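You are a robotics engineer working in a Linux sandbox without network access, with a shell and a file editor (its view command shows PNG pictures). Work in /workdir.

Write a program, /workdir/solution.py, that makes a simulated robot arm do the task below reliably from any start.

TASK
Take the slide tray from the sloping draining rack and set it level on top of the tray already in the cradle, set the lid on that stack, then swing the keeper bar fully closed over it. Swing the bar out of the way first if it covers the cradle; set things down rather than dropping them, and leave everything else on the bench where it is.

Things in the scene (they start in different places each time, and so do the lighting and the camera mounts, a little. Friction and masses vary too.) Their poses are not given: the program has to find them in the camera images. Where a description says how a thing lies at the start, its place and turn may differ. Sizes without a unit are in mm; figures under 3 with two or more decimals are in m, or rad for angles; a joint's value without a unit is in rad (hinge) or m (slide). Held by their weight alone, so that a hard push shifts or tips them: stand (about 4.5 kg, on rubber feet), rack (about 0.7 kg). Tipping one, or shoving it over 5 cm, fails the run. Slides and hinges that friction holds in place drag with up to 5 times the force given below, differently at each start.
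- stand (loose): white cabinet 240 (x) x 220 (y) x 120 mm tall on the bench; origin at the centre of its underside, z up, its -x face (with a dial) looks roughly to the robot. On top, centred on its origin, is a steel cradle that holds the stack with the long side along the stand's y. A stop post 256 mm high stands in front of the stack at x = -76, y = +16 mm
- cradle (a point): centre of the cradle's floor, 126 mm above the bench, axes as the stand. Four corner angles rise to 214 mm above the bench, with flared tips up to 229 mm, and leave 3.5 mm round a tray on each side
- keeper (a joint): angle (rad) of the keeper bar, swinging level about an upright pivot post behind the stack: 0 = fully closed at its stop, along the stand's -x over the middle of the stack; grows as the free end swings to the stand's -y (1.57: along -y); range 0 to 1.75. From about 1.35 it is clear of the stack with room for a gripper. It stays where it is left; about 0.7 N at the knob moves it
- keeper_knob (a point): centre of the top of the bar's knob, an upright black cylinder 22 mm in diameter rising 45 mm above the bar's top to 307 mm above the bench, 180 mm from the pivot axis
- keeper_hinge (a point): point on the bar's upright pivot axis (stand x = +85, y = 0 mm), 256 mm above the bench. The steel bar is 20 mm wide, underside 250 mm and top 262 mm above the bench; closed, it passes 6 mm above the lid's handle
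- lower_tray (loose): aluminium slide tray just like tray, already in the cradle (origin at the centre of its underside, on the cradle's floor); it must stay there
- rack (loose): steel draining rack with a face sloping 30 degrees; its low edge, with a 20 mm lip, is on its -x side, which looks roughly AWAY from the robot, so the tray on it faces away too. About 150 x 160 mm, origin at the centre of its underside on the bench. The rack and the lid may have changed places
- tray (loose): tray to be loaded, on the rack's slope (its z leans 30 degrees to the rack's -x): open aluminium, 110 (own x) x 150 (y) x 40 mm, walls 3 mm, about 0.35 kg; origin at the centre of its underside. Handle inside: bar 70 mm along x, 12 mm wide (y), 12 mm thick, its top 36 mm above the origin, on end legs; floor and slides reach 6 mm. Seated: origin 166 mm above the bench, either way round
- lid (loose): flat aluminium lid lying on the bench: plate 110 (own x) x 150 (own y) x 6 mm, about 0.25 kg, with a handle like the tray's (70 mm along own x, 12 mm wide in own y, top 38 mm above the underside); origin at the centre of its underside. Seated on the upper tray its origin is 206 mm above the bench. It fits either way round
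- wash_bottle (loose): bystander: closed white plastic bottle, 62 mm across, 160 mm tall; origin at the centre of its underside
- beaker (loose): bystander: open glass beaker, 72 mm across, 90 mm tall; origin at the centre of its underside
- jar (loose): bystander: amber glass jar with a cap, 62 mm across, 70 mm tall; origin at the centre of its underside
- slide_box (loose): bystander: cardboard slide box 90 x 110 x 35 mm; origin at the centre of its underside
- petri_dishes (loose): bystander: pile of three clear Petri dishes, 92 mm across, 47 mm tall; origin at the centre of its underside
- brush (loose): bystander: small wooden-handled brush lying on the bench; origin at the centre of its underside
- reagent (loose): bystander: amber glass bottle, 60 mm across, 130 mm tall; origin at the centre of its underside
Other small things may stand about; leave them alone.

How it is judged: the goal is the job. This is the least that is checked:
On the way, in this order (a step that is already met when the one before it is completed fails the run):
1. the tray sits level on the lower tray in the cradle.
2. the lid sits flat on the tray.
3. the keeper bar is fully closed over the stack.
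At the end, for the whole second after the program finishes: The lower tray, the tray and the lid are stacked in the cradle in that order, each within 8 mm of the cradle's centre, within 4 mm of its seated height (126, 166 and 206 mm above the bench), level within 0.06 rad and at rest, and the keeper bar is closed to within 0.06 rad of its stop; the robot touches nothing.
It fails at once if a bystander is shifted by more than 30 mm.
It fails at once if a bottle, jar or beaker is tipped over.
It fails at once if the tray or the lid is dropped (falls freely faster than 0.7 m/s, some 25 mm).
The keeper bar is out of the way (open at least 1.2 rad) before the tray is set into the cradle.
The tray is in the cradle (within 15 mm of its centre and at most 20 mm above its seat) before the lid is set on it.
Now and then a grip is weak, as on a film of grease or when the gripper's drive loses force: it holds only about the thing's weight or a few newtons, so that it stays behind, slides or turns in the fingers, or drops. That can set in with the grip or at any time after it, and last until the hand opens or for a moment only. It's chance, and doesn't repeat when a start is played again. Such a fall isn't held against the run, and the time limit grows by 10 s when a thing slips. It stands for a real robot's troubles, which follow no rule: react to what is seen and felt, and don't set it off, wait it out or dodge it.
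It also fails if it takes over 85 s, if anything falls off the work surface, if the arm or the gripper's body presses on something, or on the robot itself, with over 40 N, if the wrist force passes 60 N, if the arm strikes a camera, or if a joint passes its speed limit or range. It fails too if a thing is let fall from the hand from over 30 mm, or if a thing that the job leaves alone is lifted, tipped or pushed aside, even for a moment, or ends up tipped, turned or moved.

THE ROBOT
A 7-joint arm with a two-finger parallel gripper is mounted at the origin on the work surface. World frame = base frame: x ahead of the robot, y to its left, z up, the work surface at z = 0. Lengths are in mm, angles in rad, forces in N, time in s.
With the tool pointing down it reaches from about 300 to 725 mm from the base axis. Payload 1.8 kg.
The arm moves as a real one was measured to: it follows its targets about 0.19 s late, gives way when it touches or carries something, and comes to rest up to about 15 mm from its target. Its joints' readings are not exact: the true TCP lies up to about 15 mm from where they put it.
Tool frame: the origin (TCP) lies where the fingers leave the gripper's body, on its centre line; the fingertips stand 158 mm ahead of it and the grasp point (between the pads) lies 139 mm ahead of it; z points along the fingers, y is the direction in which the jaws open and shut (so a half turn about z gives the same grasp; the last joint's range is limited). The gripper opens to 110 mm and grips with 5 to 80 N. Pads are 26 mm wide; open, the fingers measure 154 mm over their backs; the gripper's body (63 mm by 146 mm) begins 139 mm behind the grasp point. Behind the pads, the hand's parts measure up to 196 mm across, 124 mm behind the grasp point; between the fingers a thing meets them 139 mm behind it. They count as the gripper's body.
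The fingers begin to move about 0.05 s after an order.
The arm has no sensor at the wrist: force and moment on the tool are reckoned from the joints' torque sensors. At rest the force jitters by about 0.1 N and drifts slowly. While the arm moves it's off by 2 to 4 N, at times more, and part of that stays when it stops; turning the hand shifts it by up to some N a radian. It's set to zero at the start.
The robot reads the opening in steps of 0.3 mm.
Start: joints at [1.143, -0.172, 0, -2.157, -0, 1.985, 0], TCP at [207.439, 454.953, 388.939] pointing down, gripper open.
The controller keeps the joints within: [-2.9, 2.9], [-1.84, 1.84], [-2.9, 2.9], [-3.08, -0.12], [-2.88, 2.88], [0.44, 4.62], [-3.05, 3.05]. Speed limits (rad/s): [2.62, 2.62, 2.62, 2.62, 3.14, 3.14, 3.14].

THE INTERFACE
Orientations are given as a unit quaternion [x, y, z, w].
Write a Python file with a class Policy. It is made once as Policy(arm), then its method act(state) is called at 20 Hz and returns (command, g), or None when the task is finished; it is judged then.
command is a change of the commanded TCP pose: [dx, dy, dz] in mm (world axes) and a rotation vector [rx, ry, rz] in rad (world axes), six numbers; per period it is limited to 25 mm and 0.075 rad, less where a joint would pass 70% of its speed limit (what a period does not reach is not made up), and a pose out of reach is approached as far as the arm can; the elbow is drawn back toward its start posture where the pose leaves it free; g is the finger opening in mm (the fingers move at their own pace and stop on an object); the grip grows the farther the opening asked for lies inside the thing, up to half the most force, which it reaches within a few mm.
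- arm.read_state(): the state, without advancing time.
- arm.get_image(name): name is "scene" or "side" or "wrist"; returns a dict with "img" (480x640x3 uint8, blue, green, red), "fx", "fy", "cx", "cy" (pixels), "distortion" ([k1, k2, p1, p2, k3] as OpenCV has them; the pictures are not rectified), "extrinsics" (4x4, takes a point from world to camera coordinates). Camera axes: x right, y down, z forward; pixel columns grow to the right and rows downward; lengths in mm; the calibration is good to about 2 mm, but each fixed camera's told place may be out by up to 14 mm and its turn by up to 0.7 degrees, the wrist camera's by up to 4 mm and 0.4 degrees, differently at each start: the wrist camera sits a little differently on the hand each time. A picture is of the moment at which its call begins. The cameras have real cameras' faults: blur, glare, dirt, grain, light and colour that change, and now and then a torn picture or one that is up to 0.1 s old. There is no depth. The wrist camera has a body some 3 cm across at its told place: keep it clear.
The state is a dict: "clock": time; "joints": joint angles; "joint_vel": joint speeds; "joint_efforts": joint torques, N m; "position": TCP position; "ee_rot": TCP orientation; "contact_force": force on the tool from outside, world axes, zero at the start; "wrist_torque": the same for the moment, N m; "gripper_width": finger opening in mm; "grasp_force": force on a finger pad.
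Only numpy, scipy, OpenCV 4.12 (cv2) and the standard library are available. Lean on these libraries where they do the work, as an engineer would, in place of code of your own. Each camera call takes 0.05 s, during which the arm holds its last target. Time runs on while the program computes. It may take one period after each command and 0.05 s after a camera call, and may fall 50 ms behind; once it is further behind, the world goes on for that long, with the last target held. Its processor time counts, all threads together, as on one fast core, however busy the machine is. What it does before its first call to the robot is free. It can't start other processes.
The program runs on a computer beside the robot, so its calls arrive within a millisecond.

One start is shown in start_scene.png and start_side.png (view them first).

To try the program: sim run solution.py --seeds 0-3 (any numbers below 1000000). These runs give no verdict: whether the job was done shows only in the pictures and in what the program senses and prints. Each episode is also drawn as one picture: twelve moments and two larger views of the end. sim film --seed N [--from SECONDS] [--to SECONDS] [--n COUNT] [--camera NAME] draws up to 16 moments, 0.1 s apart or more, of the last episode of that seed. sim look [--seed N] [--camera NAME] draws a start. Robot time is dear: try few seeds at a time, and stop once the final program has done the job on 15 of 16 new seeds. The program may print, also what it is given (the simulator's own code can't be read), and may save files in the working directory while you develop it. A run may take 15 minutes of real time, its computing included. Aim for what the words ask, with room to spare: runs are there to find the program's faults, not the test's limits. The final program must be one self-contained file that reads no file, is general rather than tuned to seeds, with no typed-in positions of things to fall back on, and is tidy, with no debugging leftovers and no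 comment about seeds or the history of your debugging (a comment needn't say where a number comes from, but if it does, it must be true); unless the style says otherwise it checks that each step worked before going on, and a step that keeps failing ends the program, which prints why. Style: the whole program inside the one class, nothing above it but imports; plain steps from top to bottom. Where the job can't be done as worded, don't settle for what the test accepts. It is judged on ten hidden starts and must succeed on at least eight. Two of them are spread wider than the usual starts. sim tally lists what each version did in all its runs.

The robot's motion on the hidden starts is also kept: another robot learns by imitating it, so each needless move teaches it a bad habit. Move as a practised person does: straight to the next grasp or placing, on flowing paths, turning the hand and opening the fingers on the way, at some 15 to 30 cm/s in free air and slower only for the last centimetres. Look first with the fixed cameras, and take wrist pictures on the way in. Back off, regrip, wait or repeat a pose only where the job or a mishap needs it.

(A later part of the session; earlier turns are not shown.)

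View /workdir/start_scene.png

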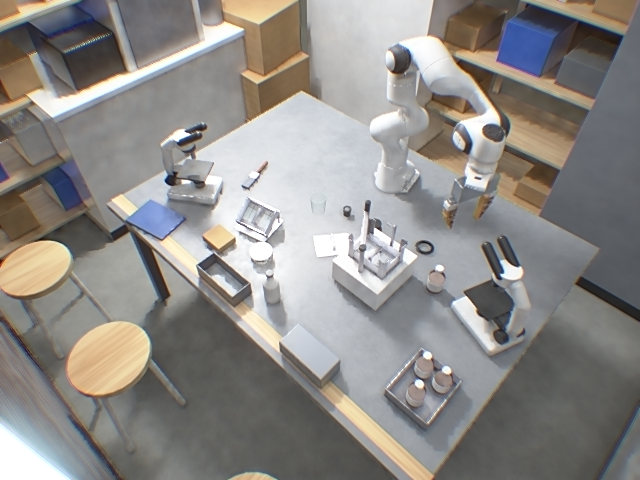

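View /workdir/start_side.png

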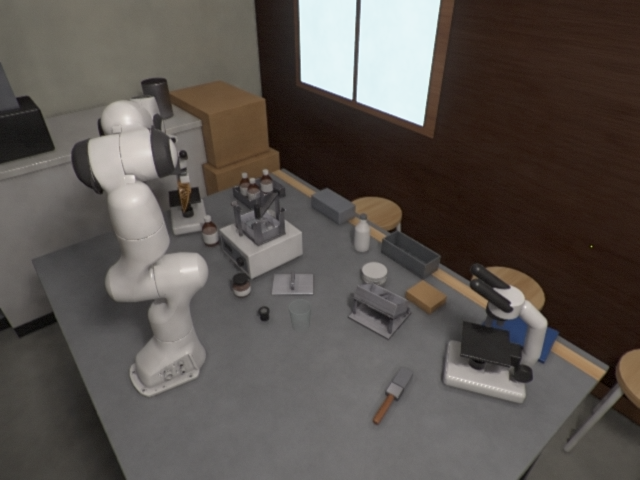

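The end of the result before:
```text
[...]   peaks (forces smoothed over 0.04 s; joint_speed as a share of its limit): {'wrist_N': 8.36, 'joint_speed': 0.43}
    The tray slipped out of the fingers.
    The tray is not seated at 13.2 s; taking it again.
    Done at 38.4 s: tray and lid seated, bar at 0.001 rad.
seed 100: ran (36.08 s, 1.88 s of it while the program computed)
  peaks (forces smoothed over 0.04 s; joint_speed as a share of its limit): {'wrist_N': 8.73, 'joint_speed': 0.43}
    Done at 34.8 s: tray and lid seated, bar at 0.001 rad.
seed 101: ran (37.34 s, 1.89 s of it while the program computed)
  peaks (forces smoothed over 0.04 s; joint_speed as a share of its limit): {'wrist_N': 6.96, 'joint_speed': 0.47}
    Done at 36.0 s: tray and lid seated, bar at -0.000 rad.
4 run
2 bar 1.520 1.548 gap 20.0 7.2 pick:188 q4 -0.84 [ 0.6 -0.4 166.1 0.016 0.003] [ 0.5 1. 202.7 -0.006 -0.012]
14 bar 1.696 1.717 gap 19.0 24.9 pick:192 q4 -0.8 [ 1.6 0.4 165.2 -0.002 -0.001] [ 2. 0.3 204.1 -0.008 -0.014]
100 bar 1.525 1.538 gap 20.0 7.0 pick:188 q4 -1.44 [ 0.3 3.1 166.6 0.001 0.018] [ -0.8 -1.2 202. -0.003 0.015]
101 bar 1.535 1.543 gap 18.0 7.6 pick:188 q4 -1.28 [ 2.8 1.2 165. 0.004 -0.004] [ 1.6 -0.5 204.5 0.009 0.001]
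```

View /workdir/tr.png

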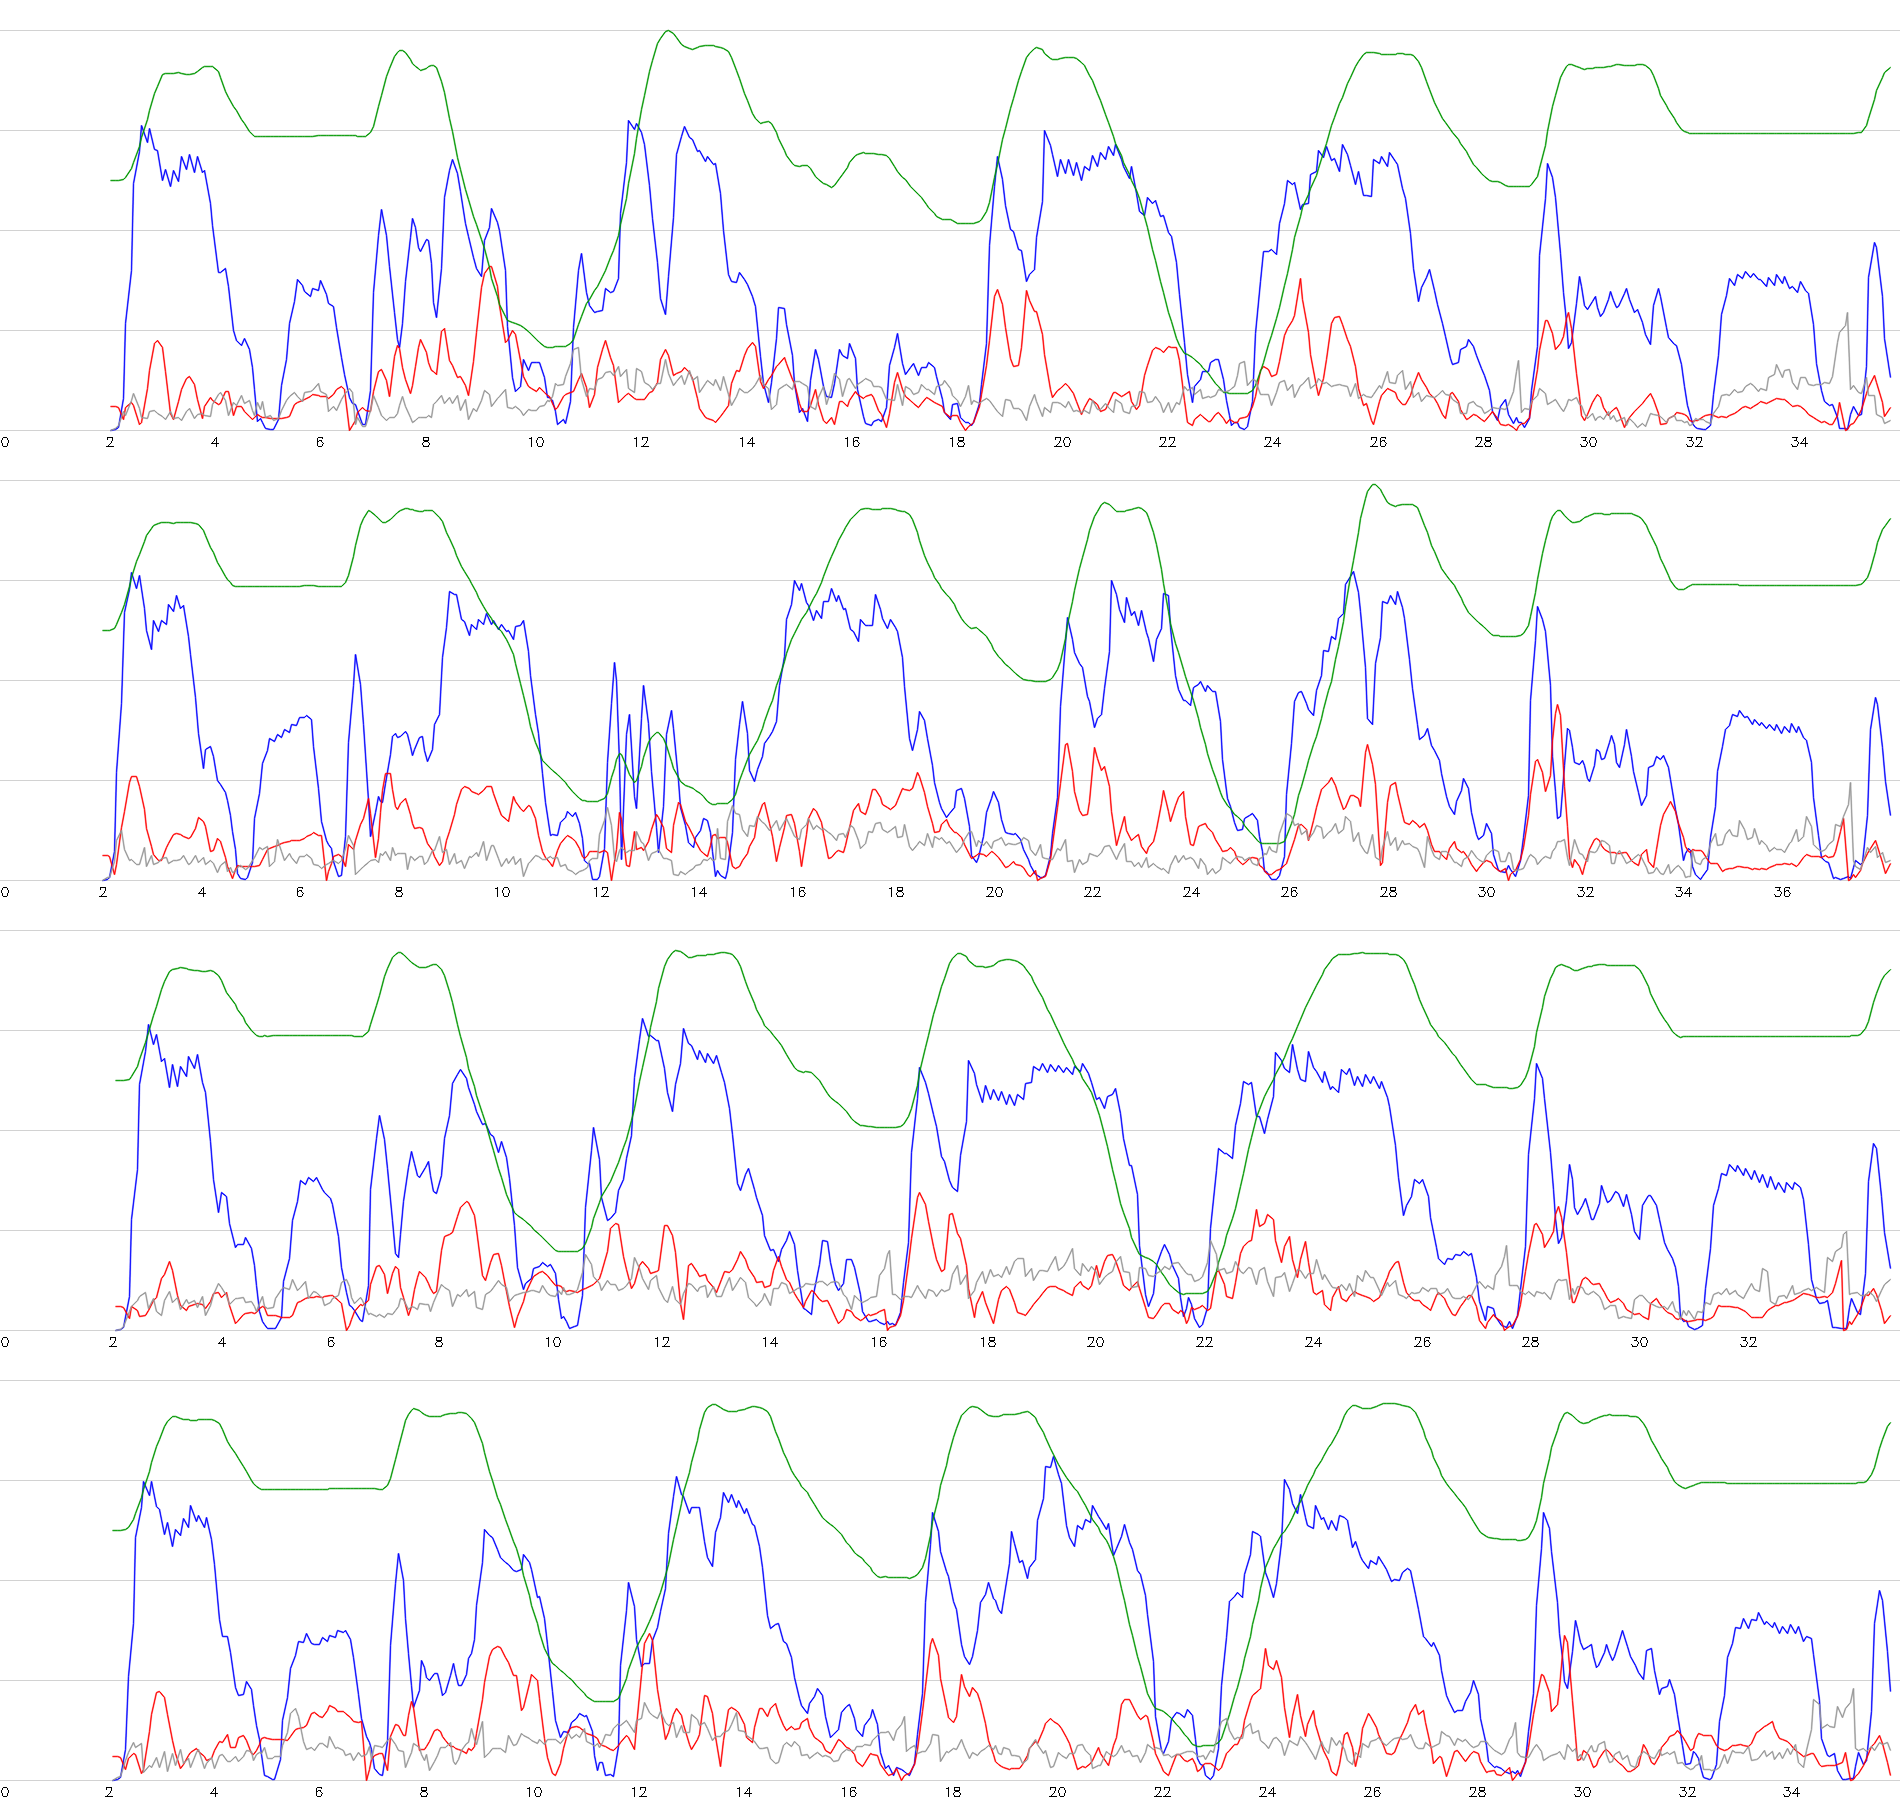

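```bash
cd /workdir && wc -l solution.py && sed -n 1,470p solution.py
```

```bash
cd /workdir && export OMP_NUM_THREADS=1; python3 dev/rep.py 2 st 14.0 16.5; python3 dev/rep.py 2 fit 13.5 16.5; sim tally
```

```text
1063 solution.py
import itertools

import cv2
import numpy as np
from scipy.spatial.transform import Rotation


class Policy:
    """Opens the keeper bar, stacks the tray and the lid in the cradle, and closes the bar.

    Things are found by matching their edges: first in the fixed cameras, then in wrist pictures
    taken on the way in. Poses are 4x4 matrices in mm; the "hand" pose is that of the grasp point.
    The steps are generators that yield one command per period.
    """

    GRASP_POINT = 139.0                     # ahead of the TCP
    HANDLE = 32.0                           # grasp height above a thing's underside
    SEAT = {"tray": 166.0, "lid": 206.0}
    RACK_HEIGHT, RACK_SLOPE = 51.0, np.pi / 6
    OVER_BOTTLES, OVER_BAR, OVER_KNOB = 185.0, 274.0, 343.0   # heights of a carried thing's underside
    BAR_CLEAR = 1.36                        # the bar no longer covers the cradle
    HANDLE_OPENING, KNOB_OPENING = 44.0, 56.0
    FAST, NEAR, SLOW = 270.0, 150.0, 60.0   # mm/s
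    ACCELERATION, BRAKING = 1000.0, 500.0   # mm/s^2
    LEVER = np.array([1, 1, 1, 180, 180, 180.0])   # weighs turning against travel
    JOINT_SPEEDS = np.array([0.9, 0.85, 0.9, 0.8, 1.0, 1.0, 1.2])   # the arm strays if driven faster
    LAG = 0.2                               # s
    EXTRA_LAG = np.array([-0.01, 0.08, 0, 0.08, 0.015, 0.025, 0.02])   # each joint's, beyond LAG
    STICTION = np.array([1, 6, 1, 8, 15, 18, 17]) / 1000              # rad of lead before a joint moves
    TRIES = 4

    def __init__(self, arm):
        cv2.setNumThreads(1)
        self.arm = arm
        self.coarse, self.fine = self.build_shapes(20), self.build_shapes(5)
        self.lens_maps = {}
        self.pose = {}                      # stand, tray and lid, as last seen
        self.sightings = {"stand": []}
        self.angle = 0.0                    # of the keeper bar
        self.stacked = []                   # things seated so far
        self.held, self.in_hand = None, None
        self.watch, self.watched_at = None, -1.0
        self.opening = 110.0
        self.steps = self.do_job()

    def act(self, state):
        self.sense(state)
        try:
            return next(self.steps, None)
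        except RuntimeError as reason:
            print(f"Stopped at {self.now:.1f} s: {reason}")
            return None

    # ------------------------------------------------------------------ the job

    def do_job(self):
        self.calibrate_wrist_camera()
        self.survey_bench()
        open_angle = self.choose_open_angle(("tray", "lid"))
        self.begin_motion()
        if open_angle is None:
            yield from self.pass_over_stand()
        else:
            yield from self.swing_bar(open_angle)
        self.correct_survey()
        yield from self.load("tray")
        yield from self.load("lid")
        yield from self.swing_bar(0.0)
        print(f"Done at {self.now:.1f} s: tray and lid seated, bar at {self.angle:.3f} rad.")

    def survey_bench(self):
        views = self.fixed_views()
        score, stand, per_camera = self.search_bench(views, "stand", 0, 0, np.arange(-1.5, 1.0, 0.13), 54)
        self.require(score > 0.2, "the fixed cameras do not show the stand")
        self.pose["stand"] = self.stand_from_afar = stand
        self.camera_shifts = [self.frame(pose[:3, 3] - stand[:3, 3]) for pose in per_camera]
        self.angle = self.search_bar(self.align(views))

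        taken = [(stand[:3, 3], 170)]
        score, self.pose["tray"], _ = self.search_rack(views, taken)
        self.require(score > 0.2, "the fixed cameras do not show the tray on its rack")
        taken.append((self.pose["tray"][:3, 3], 110))
        score, self.pose["lid"], _ = self.search_bench(views, "lid", 0, 0, np.arange(0, 3.1, 0.157), 24, taken)
        self.require(score > 0.2, "the fixed cameras do not show the lid")

        # Points that a low route must keep clear of: the rack's high edge and the two bottles.
        self.rack_edge = [(64, y, 0, 1) for y in (-70, 0, 70)] @ self.pose["tray"][:3].T
        self.bottles = np.zeros((0, 3))
        taken.append((self.pose["lid"][:3, 3], 90))
        for _ in range(2):
            place = self.search_bench(views, "bottle", 0, 0, [0], 24, taken)[1][:3, 3]
            self.bottles = np.vstack([self.bottles, place + list(itertools.product((-16, 16), (-16, 16), (60, 105, 150)))])
            taken.append((place, 70))

    def correct_survey(self):
        """The fixed cameras err on everything much as the wrist camera shows they did on the stand."""
        error = ((self.pose["stand"] - self.stand_from_afar) @ (0, 0, 250, 1))[:3] * (1, 1, 0)
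        for name in ("tray", "lid"):
            self.pose[name] = self.moved(self.pose[name], error)
        self.rack_edge += error
        self.bottles += error

    def pass_over_stand(self):
        """Rise over the stand on the way to the tray, measuring it in passing."""
        self.start_watching(self.see_stand_and_bar, "bar")
        over = self.pose["stand"] @ self.frame((-40, 0, 365), roll=np.pi)
        yield from self.climb_toward(over)
        yield from self.move(lambda: over, self.FAST, blend=60)

    def swing_bar(self, target):
        closing = target == 0

        def knob(height):
            return lambda: self.knob_grasp(self.angle, height)

        for _ in range(self.TRIES):
            self.opening = self.KNOB_OPENING
            self.start_watching(self.see_stand_and_bar, "bar")
            yield from self.climb_toward(knob(365)())
            yield from self.move(knob(360), self.FAST, blend=25, onward=100)
            yield from self.move(knob(335), self.NEAR, blend=8, onward=100,
                                 ready=lambda: self.seen("bar") and self.off_line(knob(335)()) < 12)
            self.require(self.seen("stand"), "the wrist camera does not find the stand")
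            if (yield from self.move(knob(291), 100, until=self.bump(14))):
                yield from self.settle(knob(291), (4, 4, 6))
                if (yield from self.grip(22)):
                    yield from self.turn_bar(target)
                yield from self.release(self.KNOB_OPENING)

            self.start_watching(self.see_stand_and_bar, "bar")
            above = self.moved(self.aim, (0, 0, knob(355)()[2, 3] - self.aim[2, 3]))
            yield from self.move(lambda: above, self.NEAR, blend=0 if closing else 15,
                                 ready=lambda: self.seen("bar"))
            in_place = abs(self.angle - target) < (0.03 if closing else 0.08)
            if self.seen("bar") and in_place and (closing or self.angle > self.BAR_CLEAR - 0.02):
                return
            print(f"The bar is at {self.angle:.2f} rad instead of {target:.2f}; taking it again.")
        raise RuntimeError("the keeper bar will not " + ("close" if closing else "open"))

    def turn_bar(self, target):
        """Lead the gripped knob along its arc to the target angle, or up against the stop."""
        self.start_watching(self.see_stand)
        angle = self.angle = self.angle_of(self.hand)
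        way = np.sign(target - angle)
        offset = self.between(self.knob_grasp(angle, 291), self.aim)
        speed, at_stop = 0.0, None
        while way * (angle - target) < 0.14 and self.width > 10:
            left = max(180 * way * (target - angle) - 4, 0)
            speed = min(speed + self.BRAKING * self.dt, 155, np.sqrt(28 ** 2 + 1.4 * self.BRAKING * left))
            angle += way * speed * self.dt / 180
            offset *= 0.9
            self.aim = self.moved(self.knob_grasp(angle, 291), offset)
            yield from self.tick()
            self.angle = self.angle_of(self.hand)
            if target == 0:
                if at_stop is None and self.angle < 0.08:
                    at_stop = self.bump(6, -self.pose["stand"][:3, 1])
                if at_stop and at_stop():
                    break
            elif way * (target - self.angle) < 0.02:
                break

    def load(self, name):
        for _ in range(self.TRIES):
            if self.angle < self.BAR_CLEAR - 0.04:
                yield from self.swing_bar(self.choose_open_angle({name, "lid"}))
            _, grasp, route = self.plan(name, self.angle)
            if (yield from self.pick(name, grasp, route)) and (yield from self.carry(name, route)):
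                yield from self.set_down(name)
            if (yield from self.let_go_and_check(name)):
                self.stacked.append(name)
                return
            print(f"The {name} is not seated at {self.now:.1f} s; taking it again.")
        raise RuntimeError(f"the {name} could not be seated in {self.TRIES} tries")

    def pick(self, name, grasp, route):
        def above(height):
            return lambda: self.pose[name] @ self.frame((0, 0, height)) @ grasp

        def lined_up():
            return self.seen(name) and self.off_line(self.pose[name]) < 12

        planned = self.pose[name][:3, 3].copy()
        self.opening = self.HANDLE_OPENING
        self.start_watching(lambda view: self.see_thing(view, name), name)
        if self.off_line(self.pose[name]) > 40:
            if self.aim[2, 3] > self.OVER_BAR:
                yield from self.move(lambda: route["way in"], self.FAST, blend=50)
            yield from self.move(lambda: self.moved(route["look"], self.pose[name][:3, 3] - planned),
                                 self.FAST, blend=50, onward=200, ready=lambda: self.seen(name, 1))
        if not ((yield from self.move(above(40), 200, blend=8, onward=self.SLOW, until=self.bump(16), ready=lined_up))
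                and self.seen(name) and (yield from self.move(above(0), self.SLOW, until=self.bump(12)))):
            return False
        yield from self.settle(above(0), (5, 3, 3.5))
        if not (yield from self.grip(12)):
            return False
        self.held = name
        self.in_hand = self.as_gripped = np.linalg.inv(self.hand) @ self.pose[name]
        return True

    def carry(self, name, route):
        """Lift the thing clear and bring it over the cradle; False if it does not come along."""
        self.start_watching(self.see_held, "held")
        clear = self.moved(self.aim, self.lift_off(self.pose[name]))
        self.trimming = np.ones(6)

        def slid():
            return self.in_hand[2, 3] - self.as_gripped[2, 3]

        def sliding():
            return self.lost() or slid() > 8

        def way_out():
            return self.moved(route["way out"], (0, 0, slid()))

        if not ((yield from self.move(lambda: clear, self.NEAR, blend=18, until=sliding))
                and (yield from self.move(lambda: route["lifted"], 220, blend=45, until=sliding))):
            back, touched = self.pose[name] @ np.linalg.inv(self.in_hand), self.bump(10)
            if (yield from self.move(lambda: back, 100, until=lambda: self.lost() or touched())):
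                yield from self.settle(lambda: back, 3.0)
            return False
        self.start_watching(self.see_held_and_stand)
        return ((yield from self.move(way_out, self.FAST, blend=40, onward=220, until=self.lost))
                and (yield from self.move(lambda: self.over_cradle(self.OVER_KNOB), self.FAST, blend=30,
                                          onward=110, until=self.lost)))

    def set_down(self, name):
        """Lower the thing between the corner angles until it rests on the stack."""
        seat = self.SEAT[name]

        def at(height, in_hand=None):
            return lambda: self.over_cradle(height, in_hand)

        def centred(height, tolerance):
            return lambda: self.off_line(at(height)(), self.pose["stand"]) < tolerance

        yield from self.move(at(self.OVER_BAR), 130, blend=6, onward=80, until=self.lost,
                             ready=centred(self.OVER_BAR, 7))
        for _ in range(3):
            touched = self.bump(8, np.array([0, 0, 1]))

            def stopped():
                return self.lost() or touched()

            if (yield from self.move(at(226), 80, blend=5, onward=self.SLOW, until=stopped, ready=centred(226, 3.5))):
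                in_hand = self.in_hand      # from here on, the cradle may nudge the thing in the fingers
                if (yield from self.move(at(seat + 5, in_hand), self.SLOW, blend=3, onward=25, until=stopped)):
                    self.trimming[2] = 0
                    yield from self.move(at(seat - 10, in_hand), 25, blend=2, until=stopped)
            height = (np.linalg.inv(self.pose["stand"]) @ self.hand @ self.in_hand)[2, 3]
            if self.lost() or height < seat + 7:
                return
            print(f"The {name} caught {height - seat:.0f} mm above its seat; lifting it to try again.")
            self.trimming = np.ones(6)
            free = max(height + 15, 236)
            yield from self.move(at(free), 80, until=self.lost)
            yield from self.settle(at(free), 2.0)
        raise RuntimeError(f"the {name} keeps catching in the cradle")

    def let_go_and_check(self, name):
        """Open the hand and draw it back, looking where the thing lies; True if it is seated."""
        stand = self.pose["stand"]
        at_cradle = self.off_line(stand) < 25
        if self.held and not self.lost():
            self.pose[name] = self.hand @ self.in_hand
        elif self.held:
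            print(f"The {name} slipped out of the fingers.")
            if at_cradle:
                self.pose[name] = stand @ self.frame((0, 0, self.SEAT[name]))

        def see(view):
            if at_cradle:
                self.see_stand(view, [(self.fine[name], self.pose[name])])
            self.see_thing(view, name, 0.62)

        self.sightings[name] = []
        if self.off_line(self.pose[name]) < 50:
            yield from self.release(self.HANDLE_OPENING)
            self.start_watching(see)
            top = stand[2, 3] + 355 if at_cradle else self.pose[name][2, 3] + 100
            above = self.moved(self.aim, max(top - self.aim[2, 3], 0) * self.pose[name][:3, 2])
            yield from self.move(lambda: above, 200, blend=35 if at_cradle else 0, ready=lambda: self.seen(name, 3))
        if not self.seen(name):
            yield from self.find_again(name)
        on_stand = np.linalg.inv(self.pose["stand"]) @ self.pose[name]
        return (np.abs(on_stand[:2, 3]).max() < 6 and on_stand[2, 3] < self.SEAT[name] + 5
                and on_stand[2, 2] > np.cos(0.05))

    def find_again(self, name):
        """Stop and look for a lost thing: below the hand at any height and tilt, then all over the bench."""
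        self.held, self.watch, self.opening, self.trimming = None, None, 70.0, np.ones(6)
        rest = self.frame(self.aim[:3, 3] + 0.12 * self.velocity[:3], self.heading(self.aim), roll=np.pi)
        rest[2, 3] = max(rest[2, 3], 375 if self.off_line(self.pose["stand"]) < 120 else 200)
        yield from self.move(lambda: rest, 200, until=self.bump(16))
        for _ in range(8):
            yield from self.tick()

        views = self.align(self.fixed_views())
        angle = self.search_bar(views)
        if abs(angle - self.angle) > 0.06:  # the falling thing struck the bar
            self.angle = angle
        pose = self.search_below(name)
        if pose is None:
            taken = [(self.pose["stand"][:3, 3], 150)]
            found = [self.search_rack(views, taken)] if name == "tray" else []
            taken += [(self.pose["lid"][:3, 3], 40)] * (name == "tray")
            found.append(self.search_bench(views, name, 0, 0, np.arange(0, 3.1, 0.157), 24, taken))
            score, pose, _ = max(found, key=lambda result: result[0])
            self.require(score > 0.3, f"the {name} is nowhere to be seen lying handle up")
        self.pose[name] = pose

    @staticmethod
    def require(condition, reason):
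        if not condition:
            raise RuntimeError(reason)

    # ------------------------------------------------------------------ where to go

    def bar_pose(self, angle, stand=None):
        return (self.pose["stand"] if stand is None else stand) @ self.frame((85, 0, 0), angle)

    def knob_grasp(self, angle, height):
        return self.bar_pose(angle) @ self.frame((-180, 0, height), roll=np.pi)

    def angle_of(self, knob, stand=None):
        x, y = (np.linalg.inv(self.bar_pose(0, stand)) @ knob)[:2, 3]
        return np.arctan2(-y, -x)

    @staticmethod
    def lift_off(thing):
        """The straight lift that frees a thing from the rack's lip or from low things about it."""
        return max(50, 95 - thing[2, 3]) * thing[:3, 2]

    def over_cradle(self, height, in_hand=None):
        """The hand pose that holds the thing level over the cradle, its underside at this height."""
        in_hand = self.in_hand if in_hand is None else in_hand
        gap_to_bar = 30 * np.sin(self.angle) - 75 * np.cos(self.angle) - 10
        x = np.clip((gap_to_bar - 16) / 2, -7, 0) if height > 250 else 0   # midway between bar and stop post
        place = self.frame((x, 0, height), 0 if in_hand[0, 0] > 0 else np.pi)
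        hand = place @ np.linalg.inv(in_hand)
        lean = np.arcsin(hand[0, 2])        # limited, so as not to chase a thing that swings in the fingers
        return self.pose["stand"] @ self.moved(hand, (0, 0, 0, 0, lean - np.clip(lean, -0.3, 0.6), 0))

    def choose_open_angle(self, names):
        """The bar angle that leaves the best way to these things; None if it can stay as it is."""
        def cost(angle):
            return sum(self.plan(name, angle)[0] for name in names)

        options = [(cost(angle) + 600 + 500 * abs(angle - 1.53), angle) for angle in (1.4, 1.53, 1.7)]
        if self.angle >= self.BAR_CLEAR:
            options.append((cost(self.angle), None))
        return min(options, key=lambda option: option[0])[1]

    def plan(self, name, angle):
        """Choose a grasp and a short route to the cradle that keeps clear of the stand and its bar.

        Returns the cost, the hand's pose on the thing, and the route's hand poses.
        """
        thing, stand = self.pose[name], self.pose["stand"]
        bar = [(x, 0, 256, 1) for x in range(-180, 1, 30)] + [(-180, 0, z, 1) for z in (276, 296)]
        fixtures = [(x, y, 109, 1) for x in range(-110, 111, 55) for y in (-100, 100)]
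        fixtures += [(x, y, 218, 1) for x in (-60, 60) for y in (-80, 80)]
        obstacles = np.vstack([bar @ self.bar_pose(angle)[:3].T, fixtures @ stand[:3].T, self.bottles])
        if thing[2, 3] < 25:
            obstacles = np.vstack([obstacles, self.rack_edge])
        compass = np.array([(np.cos(a), np.sin(a), 0) for a in np.arange(8) * np.pi / 4])

        options = []
        for turn, lean in itertools.product((0, np.pi), (-0.5, -0.26, 0, 0.26)):
            grasp = self.frame((0, 0, self.HANDLE), turn, lean, np.pi)
            hand = thing @ grasp
            outward = np.arctan2(hand[1, 3], hand[0, 3])
            tilt = np.arccos(np.clip(-hand[2, 2], -1, 1))
            if abs(self.wrap(self.heading(hand) - outward)) > 2.3 or (tilt > 0.4 and lean != 0):
                continue
            end = self.over_cradle(self.OVER_KNOB, np.linalg.inv(grasp))
            clear = self.moved(hand, self.lift_off(thing))
            level = self.frame((*clear[:2, 3], max(self.OVER_BOTTLES, clear[2, 3])), self.heading(thing)) @ grasp
            swing = self.between(level, end)
            half_turned = self.moved(level, swing * (0, 0, 1, 0.5, 0.5, 0.5))

            # Candidate routes: a side step while lifting, then the place where full height is reached.
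            onward = [swing[:3] * (share, share, 0) for share in np.arange(0, 0.7, 0.1)]
            steps = np.vstack([np.zeros((len(onward) + 8, 3)), 35 * compass, 75 * compass, 120 * compass])
            tops = np.vstack([onward, 40 * compass, 60 * compass, 90 * compass, 125 * compass])
            places = np.stack(np.broadcast_arrays(hand[:3, 3], clear[:3, 3], level[:3, 3] + steps,
                                                  half_turned[:3, 3] + tops, end[:3, 3]))
            corners = (hand, clear, level, half_turned)
            room, crowding = np.inf, 0
            stretch = np.maximum(self.clearance(end[:3, :3], places[4], grasp, obstacles)[1],
                                 self.clearance(np.diag([1, -1, -1]), places[3], grasp, obstacles)[1] - 15)
            for leg, shares in enumerate(((0,), (0, 0.35, 0.7), (0, 0.2, 0.4, 0.6, 0.8, 1))):
                for share in shares:
                    axes = self.moved(corners[leg], share * self.between(*corners[leg:leg + 2]))[:3, :3]
                    gap, reach = self.clearance(axes, places[leg] + share * (places[leg + 1] - places[leg]),
                                                grasp, obstacles)
                    room, stretch = np.minimum(room, gap), np.maximum(stretch, reach)
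                    crowding += np.maximum(40 - gap, 0) ** 2
            costs = (np.linalg.norm(np.diff(places, axis=0), axis=2).sum(0) + np.linalg.norm(steps, axis=1)
                     + (0.3 * crowding + 2.5 * np.maximum(36 - room, 0) ** 2).sum(0) + np.maximum(stretch - 675, 0) ** 2
                     + 100 * np.linalg.norm(swing[3:]) + 600 * (tilt ** 2 + lean ** 2))
            best = costs.argmin()
            way_in = self.frame(places[3, best] - (0, 0, 10), self.heading(hand), roll=np.pi)
            options.append((costs[best], grasp, {
                "way in": self.moved(way_in, self.between(way_in, self.hand) * (0, 0, 0, 0.3, 0.3, 0.3)),
                "look": self.moved(hand, places[2, best] - hand[:3, 3]),
                "lifted": self.moved(level, steps[best]), "way out": self.moved(half_turned, tops[best])}))
        return min(options, key=lambda option: option[0])

    def clearance(self, axes, places, grasp, obstacles):
        """For each hand place: the gaps from obstacles to the load and to the robot, and the arm's stretch."""
        local = ((obstacles - places[:, None]) @ axes).transpose(2, 0, 1)
        on_thing = np.tensordot(grasp[:3, :3], local, 1) + grasp[:3, 3, None, None]
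        gaps = []
        for points, centre, half in ((on_thing, (0, 0, 20), (55, 75, 20)),     # load
                                     (local, (0, 0, -70), (15, 55, 70)),       # fingers
                                     (local, (0, 0, -175), (32, 75, 50)),      # gripper body
                                     (local, (62, -16, -202), (32, 18, 18)),   # camera
                                     (local, (0, 0, -300), (55, 55, 78))):     # last link
            outside = [np.maximum(np.abs(p - c) - h, 0) ** 2 for p, c, h in zip(points, centre, half)]
            gaps.append(np.sqrt(sum(outside).min(1)))
        wrist = places - 329.5 * axes[:, 2]
        inward = -wrist * (1, 1, 0)
        inward -= np.outer(inward @ axes[:, 2], axes[:, 2])
        wrist += 88 * inward / np.linalg.norm(inward, axis=1, keepdims=True)
        gaps.append(np.linalg.norm(obstacles - wrist[:, None], axis=2).min(1) - 70)
        return np.array([gaps[0], np.min(gaps[1:], 0)]) - 11, np.linalg.norm(wrist - (0, 0, 333), axis=1)

    # ------------------------------------------------------------------ moving

    def sense(self, state):
        self.now, self.joints = state["clock"], np.asarray(state["joints"])
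        self.force, self.width = np.asarray(state["contact_force"]), state["gripper_width"]
        self.joint_speeds = np.asarray(state["joint_vel"])
        self.hand = np.eye(4)
        self.hand[:3, :3] = Rotation.from_quat(state["ee_rot"]).as_matrix()
        self.hand[:3, 3] = state["position"] + self.GRASP_POINT * self.hand[:3, 2]

    def begin_motion(self):
        self.sense(self.arm.read_state())
        self.aim = self.hand.copy()         # where the hand is meant to be, but for the arm's lag
        self.commanded = self.hand @ self.frame((0, 0, -self.GRASP_POINT))
        self.corner = None                  # the goal that the last move rounded
        self.aim_joints, self.velocity, self.dt = self.joints, np.zeros(6), 0.05
        self.trim, self.trimming = np.zeros(6), np.ones(6)   # feedback against sag, and the axes it acts on
        self.trail = [(self.now - 1, self.aim)]

    def tick(self):
        """Send one command toward the aim, then read the arm and, if one is due, a wrist picture."""
        sent = self.now
        due = [min(self.trail, key=lambda past: abs(past[0] - sent + self.LAG - shift))[1]
               for shift in (-0.09, -0.04, 0.01, 0.06)]
        error = np.mean([self.between(self.hand, aim) for aim in due], 0) * self.LEVER
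        pace = self.between(due[0], due[-1]) * self.LEVER / 0.15
        error -= pace * (error @ pace) / (pace @ pace + 50 ** 2)   # being early or late is no matter
        error *= self.trimming / self.LEVER
        self.trim += np.repeat((1.2, 0.4), 3) * self.dt * error / (1 + pace @ pace / 140 ** 2)
        self.trim = np.clip(self.trim * self.LEVER, -35, 35) / self.LEVER

        # Lead each joint by its stiction, toward the aim, and by its own lag.
        jacobian = self.jacobian(self.joints, self.GRASP_POINT)
        gap = np.linalg.pinv(jacobian) @ self.between(self.hand, self.aim)
        self.aim_joints = self.joints + gap
        jacobian = self.jacobian(self.aim_joints, self.GRASP_POINT)
        lead = (self.STICTION * np.clip((gap - 0.11 * self.joint_speeds) / (0.6 * self.STICTION), -1, 1)
                + self.EXTRA_LAG * (np.linalg.pinv(jacobian) @ self.between(self.trail[-1][1], self.aim)) / self.dt)
        target = self.moved(self.aim, self.trim + 0.25 * error + jacobian @ lead)
        step = self.between(self.commanded, target @ self.frame((0, 0, -self.GRASP_POINT)))
        step /= max(1, np.linalg.norm(step[:3]) / 23, np.linalg.norm(step[3:]) / 0.073,
                    np.abs(np.linalg.pinv(self.jacobian(self.aim_joints, 0)) @ step).max() / 0.078)
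```

```text
14.04 load:169 set_down:237                      [541.1 200.9 351.3] e [-2.7 -7.  20. ] [-0.004  0.033  0.003] F [-1.4 -0.3 -3.9] 9.5 40
14.09 load:169 set_down:237                      [540.  200.4 336.3] e [ -1.5 -11.5  17.2] [-0.008  0.037  0.002] F [-1.2 -1.4 -3.2] 9.5 40
14.19 load:169 set_down:237                      [539.7 201.1 329.1] e [ -1.2 -12.   13.7] [-0.009  0.036  0.001] F [-0.2 -1.9 -3.2] 9.5 40
14.24 load:169 set_down:237                      [537.6 204.6 316.4] e [ -2.4 -10.    1.9] [-0.003  0.037  0.001] F [-0.9 -1.9 -3.5] 9.5 40
14.34 load:169 set_down:237                      [536.6 207.5 311.1] e [-3.4 -7.1 -3.4] [-0.002  0.033 -0.   ] F [-1.  -0.9 -4.4] 9.5 40
14.39 load:169 set_down:245                      [535.6 213.1 306.4] e [-4.4 -1.9 -0.1] [-0.002  0.024  0.   ] F [-1.7 -1.5 -4.9] 9.5 40
14.49 load:169 set_down:245                      [535.9 215.  307.6] e [-4.1 -0.   5.1] [-0.005  0.018  0.004] F [-1.  -1.5 -4.2] 9.5 40
14.54 load:169 set_down:245                      [535.7 217.5 308.8] e [-4.3  2.1 14.3] [-0.005  0.014  0.007] F [-1.7 -1.8 -3.3] 9.5 40
14.64 load:169 set_down:245                      [535.3 217.7 306.5] e [-4.7  2.2 16. ] [-0.003  0.014  0.005] F [-0.4 -0.7 -1.9] 9.5 40
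14.69 load:169 set_down:245                      [533.8 216.2 297.6] e [-6.3  0.4 15.1] [-0.004  0.02   0.   ] F [-1.  -1.  -2.1] 9.5 40
14.79 load:169 set_down:245                      [533.5 215.  291.6] e [-6.6 -0.9 13.1] [-0.008  0.022  0.   ] F [-2.1 -0.9 -3.3] 9.5 40
14.84 load:169 set_down:245                      [533.2 213.8 279.5] e [-6.5 -2.1  9. ] [-0.011  0.026 -0.   ] F [-2.2 -1.8 -3.5] 9.5 40
14.94 load:169 set_down:245                      [533.5 214.3 274.3] e [-6.2 -1.6  5.7] [-0.009  0.026 -0.002] F [-1.3 -1.5 -4.1] 9.5 40
14.99 load:169 set_down:245                      [534.5 215.1 266.9] e [-4.9 -0.9 -0.2] [-0.008  0.024 -0.002] F [-2.2 -0.8 -3.3] 9.5 40
15.09 load:169 set_down:245                      [535.5 215.2 264.8] e [-3.9 -0.9 -2.3] [-0.009  0.019  0.001] F [-3.2  0.1 -3.5] 9.5 40
15.14 load:169 set_down:247                      [536.9 215.7 263.8] e [-2.7 -0.6  2.7] [-0.007  0.013  0.004] F [-3.3 -0.7 -3.6] 9.5 40
15.24 load:169 set_down:247                      [537.6 216.3 264.5] e [-2.  -0.1  6.4] [-0.005  0.01   0.003] F [-3.1 -0.9 -3.3] 9.5 40
15.29 load:169 set_down:247                      [537.8 217.  264.1] e [-1.9  0.5 12. ] [-0.002  0.008  0.002] F [-3. -1. -3.] 9.5 40
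15.39 load:169 set_down:247                      [537.2 216.9 261.7] e [-2.6  0.3 12.6] [-0.004  0.01   0.003] F [-1.7 -0.6 -1.4] 9.5 40
15.44 load:169 set_down:247                      [535.7 216.  253.9] e [-4.2 -0.7 10.8] [-0.007  0.014  0.002] F [-1.7 -0.3 -1.2] 9.5 40
15.54 load:169 set_down:247                      [537.4 215.7 250.8] e [-2.6 -1.  10.7] [-0.008  0.01   0.001] F [-2.1 -0.3  2.5] 9.5 40
15.59 load:169 set_down:256                      [539.3 215.8 247. ] e [-0.3 -1.1 -1.2] [-0.005  0.008  0.   ] F [-2.5 -1.2  3.4] 9.5 40
15.69 load:169 set_down:256                      [539.5 216.  245.3] e [ 0.  -0.9 -6.8] [-0.003  0.007  0.001] F [-2.2 -0.6 -1.1] 9.5 40
15.74 load:169 set_down:256                      [538.6 216.5 242.3] e [ -0.5  -0.6 -17.6] [-0.005  0.021  0.003] F [-1.8 -0.9 -3.5] 9.5 40
15.84 load:169 set_down:256                      [539.4 217.2 244.3] e [  0.4   0.1 -19.4] [-0.004  0.024  0.004] F [-3.2 -0.5 -4.6] 9.5 40
15.89 load:169 set_down:256                      [541.5 218.9 251.9] e [  2.9   1.7 -19.3] [-0.001  0.029  0.004] F [-2.3 -0.  -4.4] 9.5 40
15.99 load:169 set_down:256                      [541.3 219.  255.7] e [  2.7   1.8 -18.2] [-0.001  0.031  0.003] F [-1.9 -0.2 -2.7] 9.5 40
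16.04 load:169 set_down:256                      [540.4 218.9 262.7] e [  1.7   1.2 -15. ] [-0.003  0.027  0.008] F [-3.1 -1.  -3.9] 9.5 40
16.14 load:169 set_down:257 settle:553           [541.  219.1 267. ] e [  2.3   1.4 -10.7] [-0.004  0.019  0.009] F [-2.9 -0.9 -4.1] 9.5 40
16.19 load:169 set_down:257 settle:553           [541.3 220.1 274. ] e [ 2.6  2.4 -3.6] [0.    0.007 0.004] F [-1.6 -0.9 -3.7] 9.5 40
16.29 load:169 set_down:257 settle:553           [540.8 220.4 276. ] e [ 2.1  2.7 -1.7] [0.001 0.005 0.001] F [-1.  -1.8 -4. ] 9.5 40
16.34 load:169 set_down:257 settle:553           [540.1 220.8 277. ] e [ 0.9  2.9 -1. ] [0.002 0.003 0.003] F [-1.4 -1.9 -4.3] 9.5 40
16.44 load:169 set_down:257 settle:553           [539.9 221.1 276.9] e [ 0.7  3.1 -1.1] [0.001 0.003 0.004] F [-0.5 -1.4 -4.9] 9.5 40
16.49 load:169 set_down:257 settle:553           [539.6 221.1 276.6] e [ 0.7  3.1 -1.5] [0.001 0.004 0.004] F [-0.4 -1.5 -4.6] 9.5 40
13.64 z383 held [-10.7 -0.4 34.4 -3.139 0.266 -3.131] 0.77 158 | held [-15.4 2.2 32.2 -3.128 0.454 -3.108] 0.61 126 | held [-22.5 1.8 24.2 -3.137 0.742 -3.135] 0.40 79 | held [-11.3 1.6 39. -3.139 0.266 -3.127] 0.68 141 | stand [547.4 212.4 3.4 -0.22 -0.013 0.007] 0.65 37
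13.79 z381 held [-10.7 -0.4 34.4 -3.137 0.271 -3.133] 0.85 174 | stand [546.8 213.7 4. -0.226 -0.021 0.004] 0.90 44
13.94 z366 held [-10.7 -0.4 34.3 -3.136 0.271 -3.132] 0.84 172 | stand [546.3 214.9 3.7 -0.231 -0.021 0.006] 0.95 61
14.09 z344 held [-10.6 -0.4 34.3 -3.136 0.273 -3.133] 0.85 173 | stand [546.3 214.6 4.7 -0.233 -0.023 0.003] 0.93 79
14.24 z322 held [-10.7 -0.4 34.3 -3.136 0.272 -3.135] 0.85 174 | stand [545.4 215.7 5.4 -0.235 -0.022 0.002] 0.91 96
14.39 z307 held [-10.6 -0.4 34.3 -3.137 0.271 -3.135] 0.84 172 | stand [545.9 216.1 5.6 -0.232 -0.025 0.002] 0.86 102
14.54 z309 held [-10.7 -0.4 34.3 -3.137 0.273 -3.136] 0.85 173 | stand [545.5 216.2 6.2 -0.234 -0.023 0.002] 0.89 102
14.69 z303 held [-10.6 -0.4 34.3 -3.137 0.273 -3.134] 0.84 171 | held [-23.7 1.7 31.2 -3.132 0.76 -3.126] 0.39 78 | held [-15.1 1.5 31.8 -3.12 0.454 -3.089] 0.65 135 | held [-11.2 1.6 38.8 -3.135 0.274 -3.125] 0.72 150 | stand [545.2 216. 5.7 -0.232 -0.025 0.003] 0.87 100
14.84 z285 held [-10.6 -0.4 34.2 -3.136 0.273 -3.134] 0.84 171 | held [-6.4 1.1 41. -3.137 0.132 -3.111] 0.61 118 | held [-15.1 1.5 31.7 -3.119 0.455 -3.087] 0.66 138 | held [-11.2 1.6 38.8 -3.135 0.273 -3.124] 0.73 151 | stand [545.2 216.2 5.3 -0.23 -0.025 0.003] 0.84 113
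14.99 z270 held [-10.6 -0.4 34.4 -3.136 0.272 -3.135] 0.83 169 | held [-10.4 1.7 38. -3.133 0.342 -3.124] 0.55 116 | held [-15.1 1.6 31.9 -3.119 0.455 -3.087] 0.66 137 | held [-11.2 1.6 38.8 -3.135 0.273 -3.123] 0.72 149 | stand [544.8 217.2 5.4 -0.235 -0.024 0.003] 0.81 131
15.14 z264 held [-10.6 -0.4 34.3 -3.137 0.273 -3.135] 0.85 173 | stand [544.9 217. 5.9 -0.23 -0.025 0.003] 0.87 124
15.29 z265 held [-10.6 -0.4 34.3 -3.137 0.273 -3.135] 0.84 171 | held [-23.7 1.7 31.3 -3.132 0.761 -3.125] 0.41 81 | held [-15.1 1.6 31.8 -3.119 0.455 -3.087] 0.66 137 | held [-11.2 1.6 38.7 -3.136 0.274 -3.124] 0.74 154 | stand [544.7 217.2 5.6 -0.233 -0.024 0.003] 0.85 115
15.44 z258 held [-10.6 -0.4 34.3 -3.137 0.273 -3.134] 0.85 174 | stand [543.7 217.6 5.4 -0.235 -0.022 0.004] 0.84 123
15.59 z248 held [-12.5 -0.3 33.5 -3.136 0.331 -3.125] 0.79 161 | held [-16.4 1.5 28.2 -3.127 0.548 -3.11 ] 0.59 120 | held [-25.2 1.6 21.8 -3.141 0.721 -3.136] 0.37 69 | held [-13.4 1.7 38. -3.136 0.348 -3.117] 0.78 161 | stand [544.3 217.4 5.2 -0.232 -0.024 0.003] 0.86 139
15.74 z243 held [-11.8 0.1 34. -3.138 0.309 -3.122] 0.83 169 | held [-24.3 1.3 24.8 -3.142 0.737 -3.133] 0.36 70 | held [-15.6 1.5 29.6 -3.119 0.489 -3.083] 0.69 143 | held [-12.3 2. 38.5 -3.136 0.306 -3.108] 0.79 164 | stand [543.9 217.7 5.4 -0.234 -0.024 0.003] 0.82 137
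15.89 z248 held [-11.9 0. 33.8 -3.138 0.315 -3.122] 0.84 170 | held [-6.7 1. 43.5 -3.14 0.129 -3.122] 0.60 116 | held [-24.1 1.6 24.2 3.138 0.742 -3.139] 0.38 72 | held [-12.3 2. 38.5 -3.135 0.308 -3.106] 0.79 163 | stand [544.8 217.3 6. -0.231 -0.025 0.002] 0.87 124
16.04 z259 held [-12. 0. 33.8 -3.137 0.316 -3.122] 0.83 168 | held [-15.9 1.5 30.1 -3.119 0.506 -3.085] 0.65 134 | held [-12.3 2. 38.5 -3.135 0.306 -3.108] 0.76 158 | held [-24. 1.6 24. 3.14 0.741 -3.137] 0.38 72 | stand [544.2 218.4 5.9 -0.239 -0.022 0.005] 0.87 116
16.19 z271 held [-12. 0. 33.8 -3.137 0.316 -3.122] 0.82 166 | held [-15.9 1.5 30. -3.121 0.508 -3.087] 0.66 136 | held [-12.3 1.9 38.5 -3.135 0.308 -3.111] 0.77 160 | held [-24. 1.7 23.8 3.14 0.74 -3.138] 0.39 75 | stand [544.2 218.7 6.2 -0.241 -0.021 0.005] 0.89 104
16.34 z277 held [-12. 0. 33.8 -3.137 0.316 -3.122] 0.82 167 | held [-15.6 1.5 29.5 -3.122 0.488 -3.091] 0.65 133 | held [-24. 1.7 23.8 3.14 0.74 -3.137] 0.39 75 | held [-12.3 1.9 38.5 -3.135 0.306 -3.111] 0.79 162 | stand [543.9 218.7 6.3 -0.241 -0.021 0.005] 0.86 94
16.49 z277 held [-12. 0. 33.8 -3.137 0.316 -3.122] 0.83 168 | held [-15.6 1.3 28.7 -3.13 0.49 -3.116] 0.66 136 | held [-12.3 1.9 38.5 -3.135 0.307 -3.111] 0.78 161 | held [-24. 1.7 23.9 3.141 0.74 -3.137] 0.41 79 | stand [543.9 218.7 6. -0.241 -0.02 0.005] 0.87 98
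version 1, dev/probe0.py: 24 runs, on seeds 0-23; peak wrist force 0 N, highest fall 0 mm, largest shift of a thing to be left alone 0 mm
version 2, dev/survey.py: 1 runs, on seeds 13; peak wrist force 8 N, highest fall 0 mm, largest shift of a thing to be left alone 38 mm
version 3, dev/logged.py: 1 runs, on seeds 13; peak wrist force 11 N, highest fall 0 mm, largest shift of a thing to be left alone 6 mm
version 4, dev/logged.py: 2 runs, on seeds 13-14; peak wrist force 10 N, highest fall 0 mm, largest shift of a thing to be left alone 0 mm
version 5, dev/logged.py: 3 runs, on seeds 13-15; peak wrist force 10 N, highest fall 0 mm, largest shift of a thing to be left alone 1 mm
version 6, dev/logged.py: 4 runs, on seeds 0,2,6,8; peak wrist force 9 N, highest fall 0 mm, largest shift of a thing to be left alone 3 mm
version 7, dev/logged.py: 4 runs, on seeds 1,3-5; peak wrist force 32 N, highest fall 189 mm, largest shift of a thing to be left alone 3 mm
version 8, dev/logged.py: 4 runs, on seeds 7,9-11; peak wrist force 11 N, highest fall 77 mm, largest shift of a thing to be left alone 0 mm
version 9, dev/logged.py: 4 runs, on seeds 2,14,100-101; peak wrist force 9 N, highest fall 0 mm, largest shift of a thing to be left alone 0 mm
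The program as it stands hasn't run.
```

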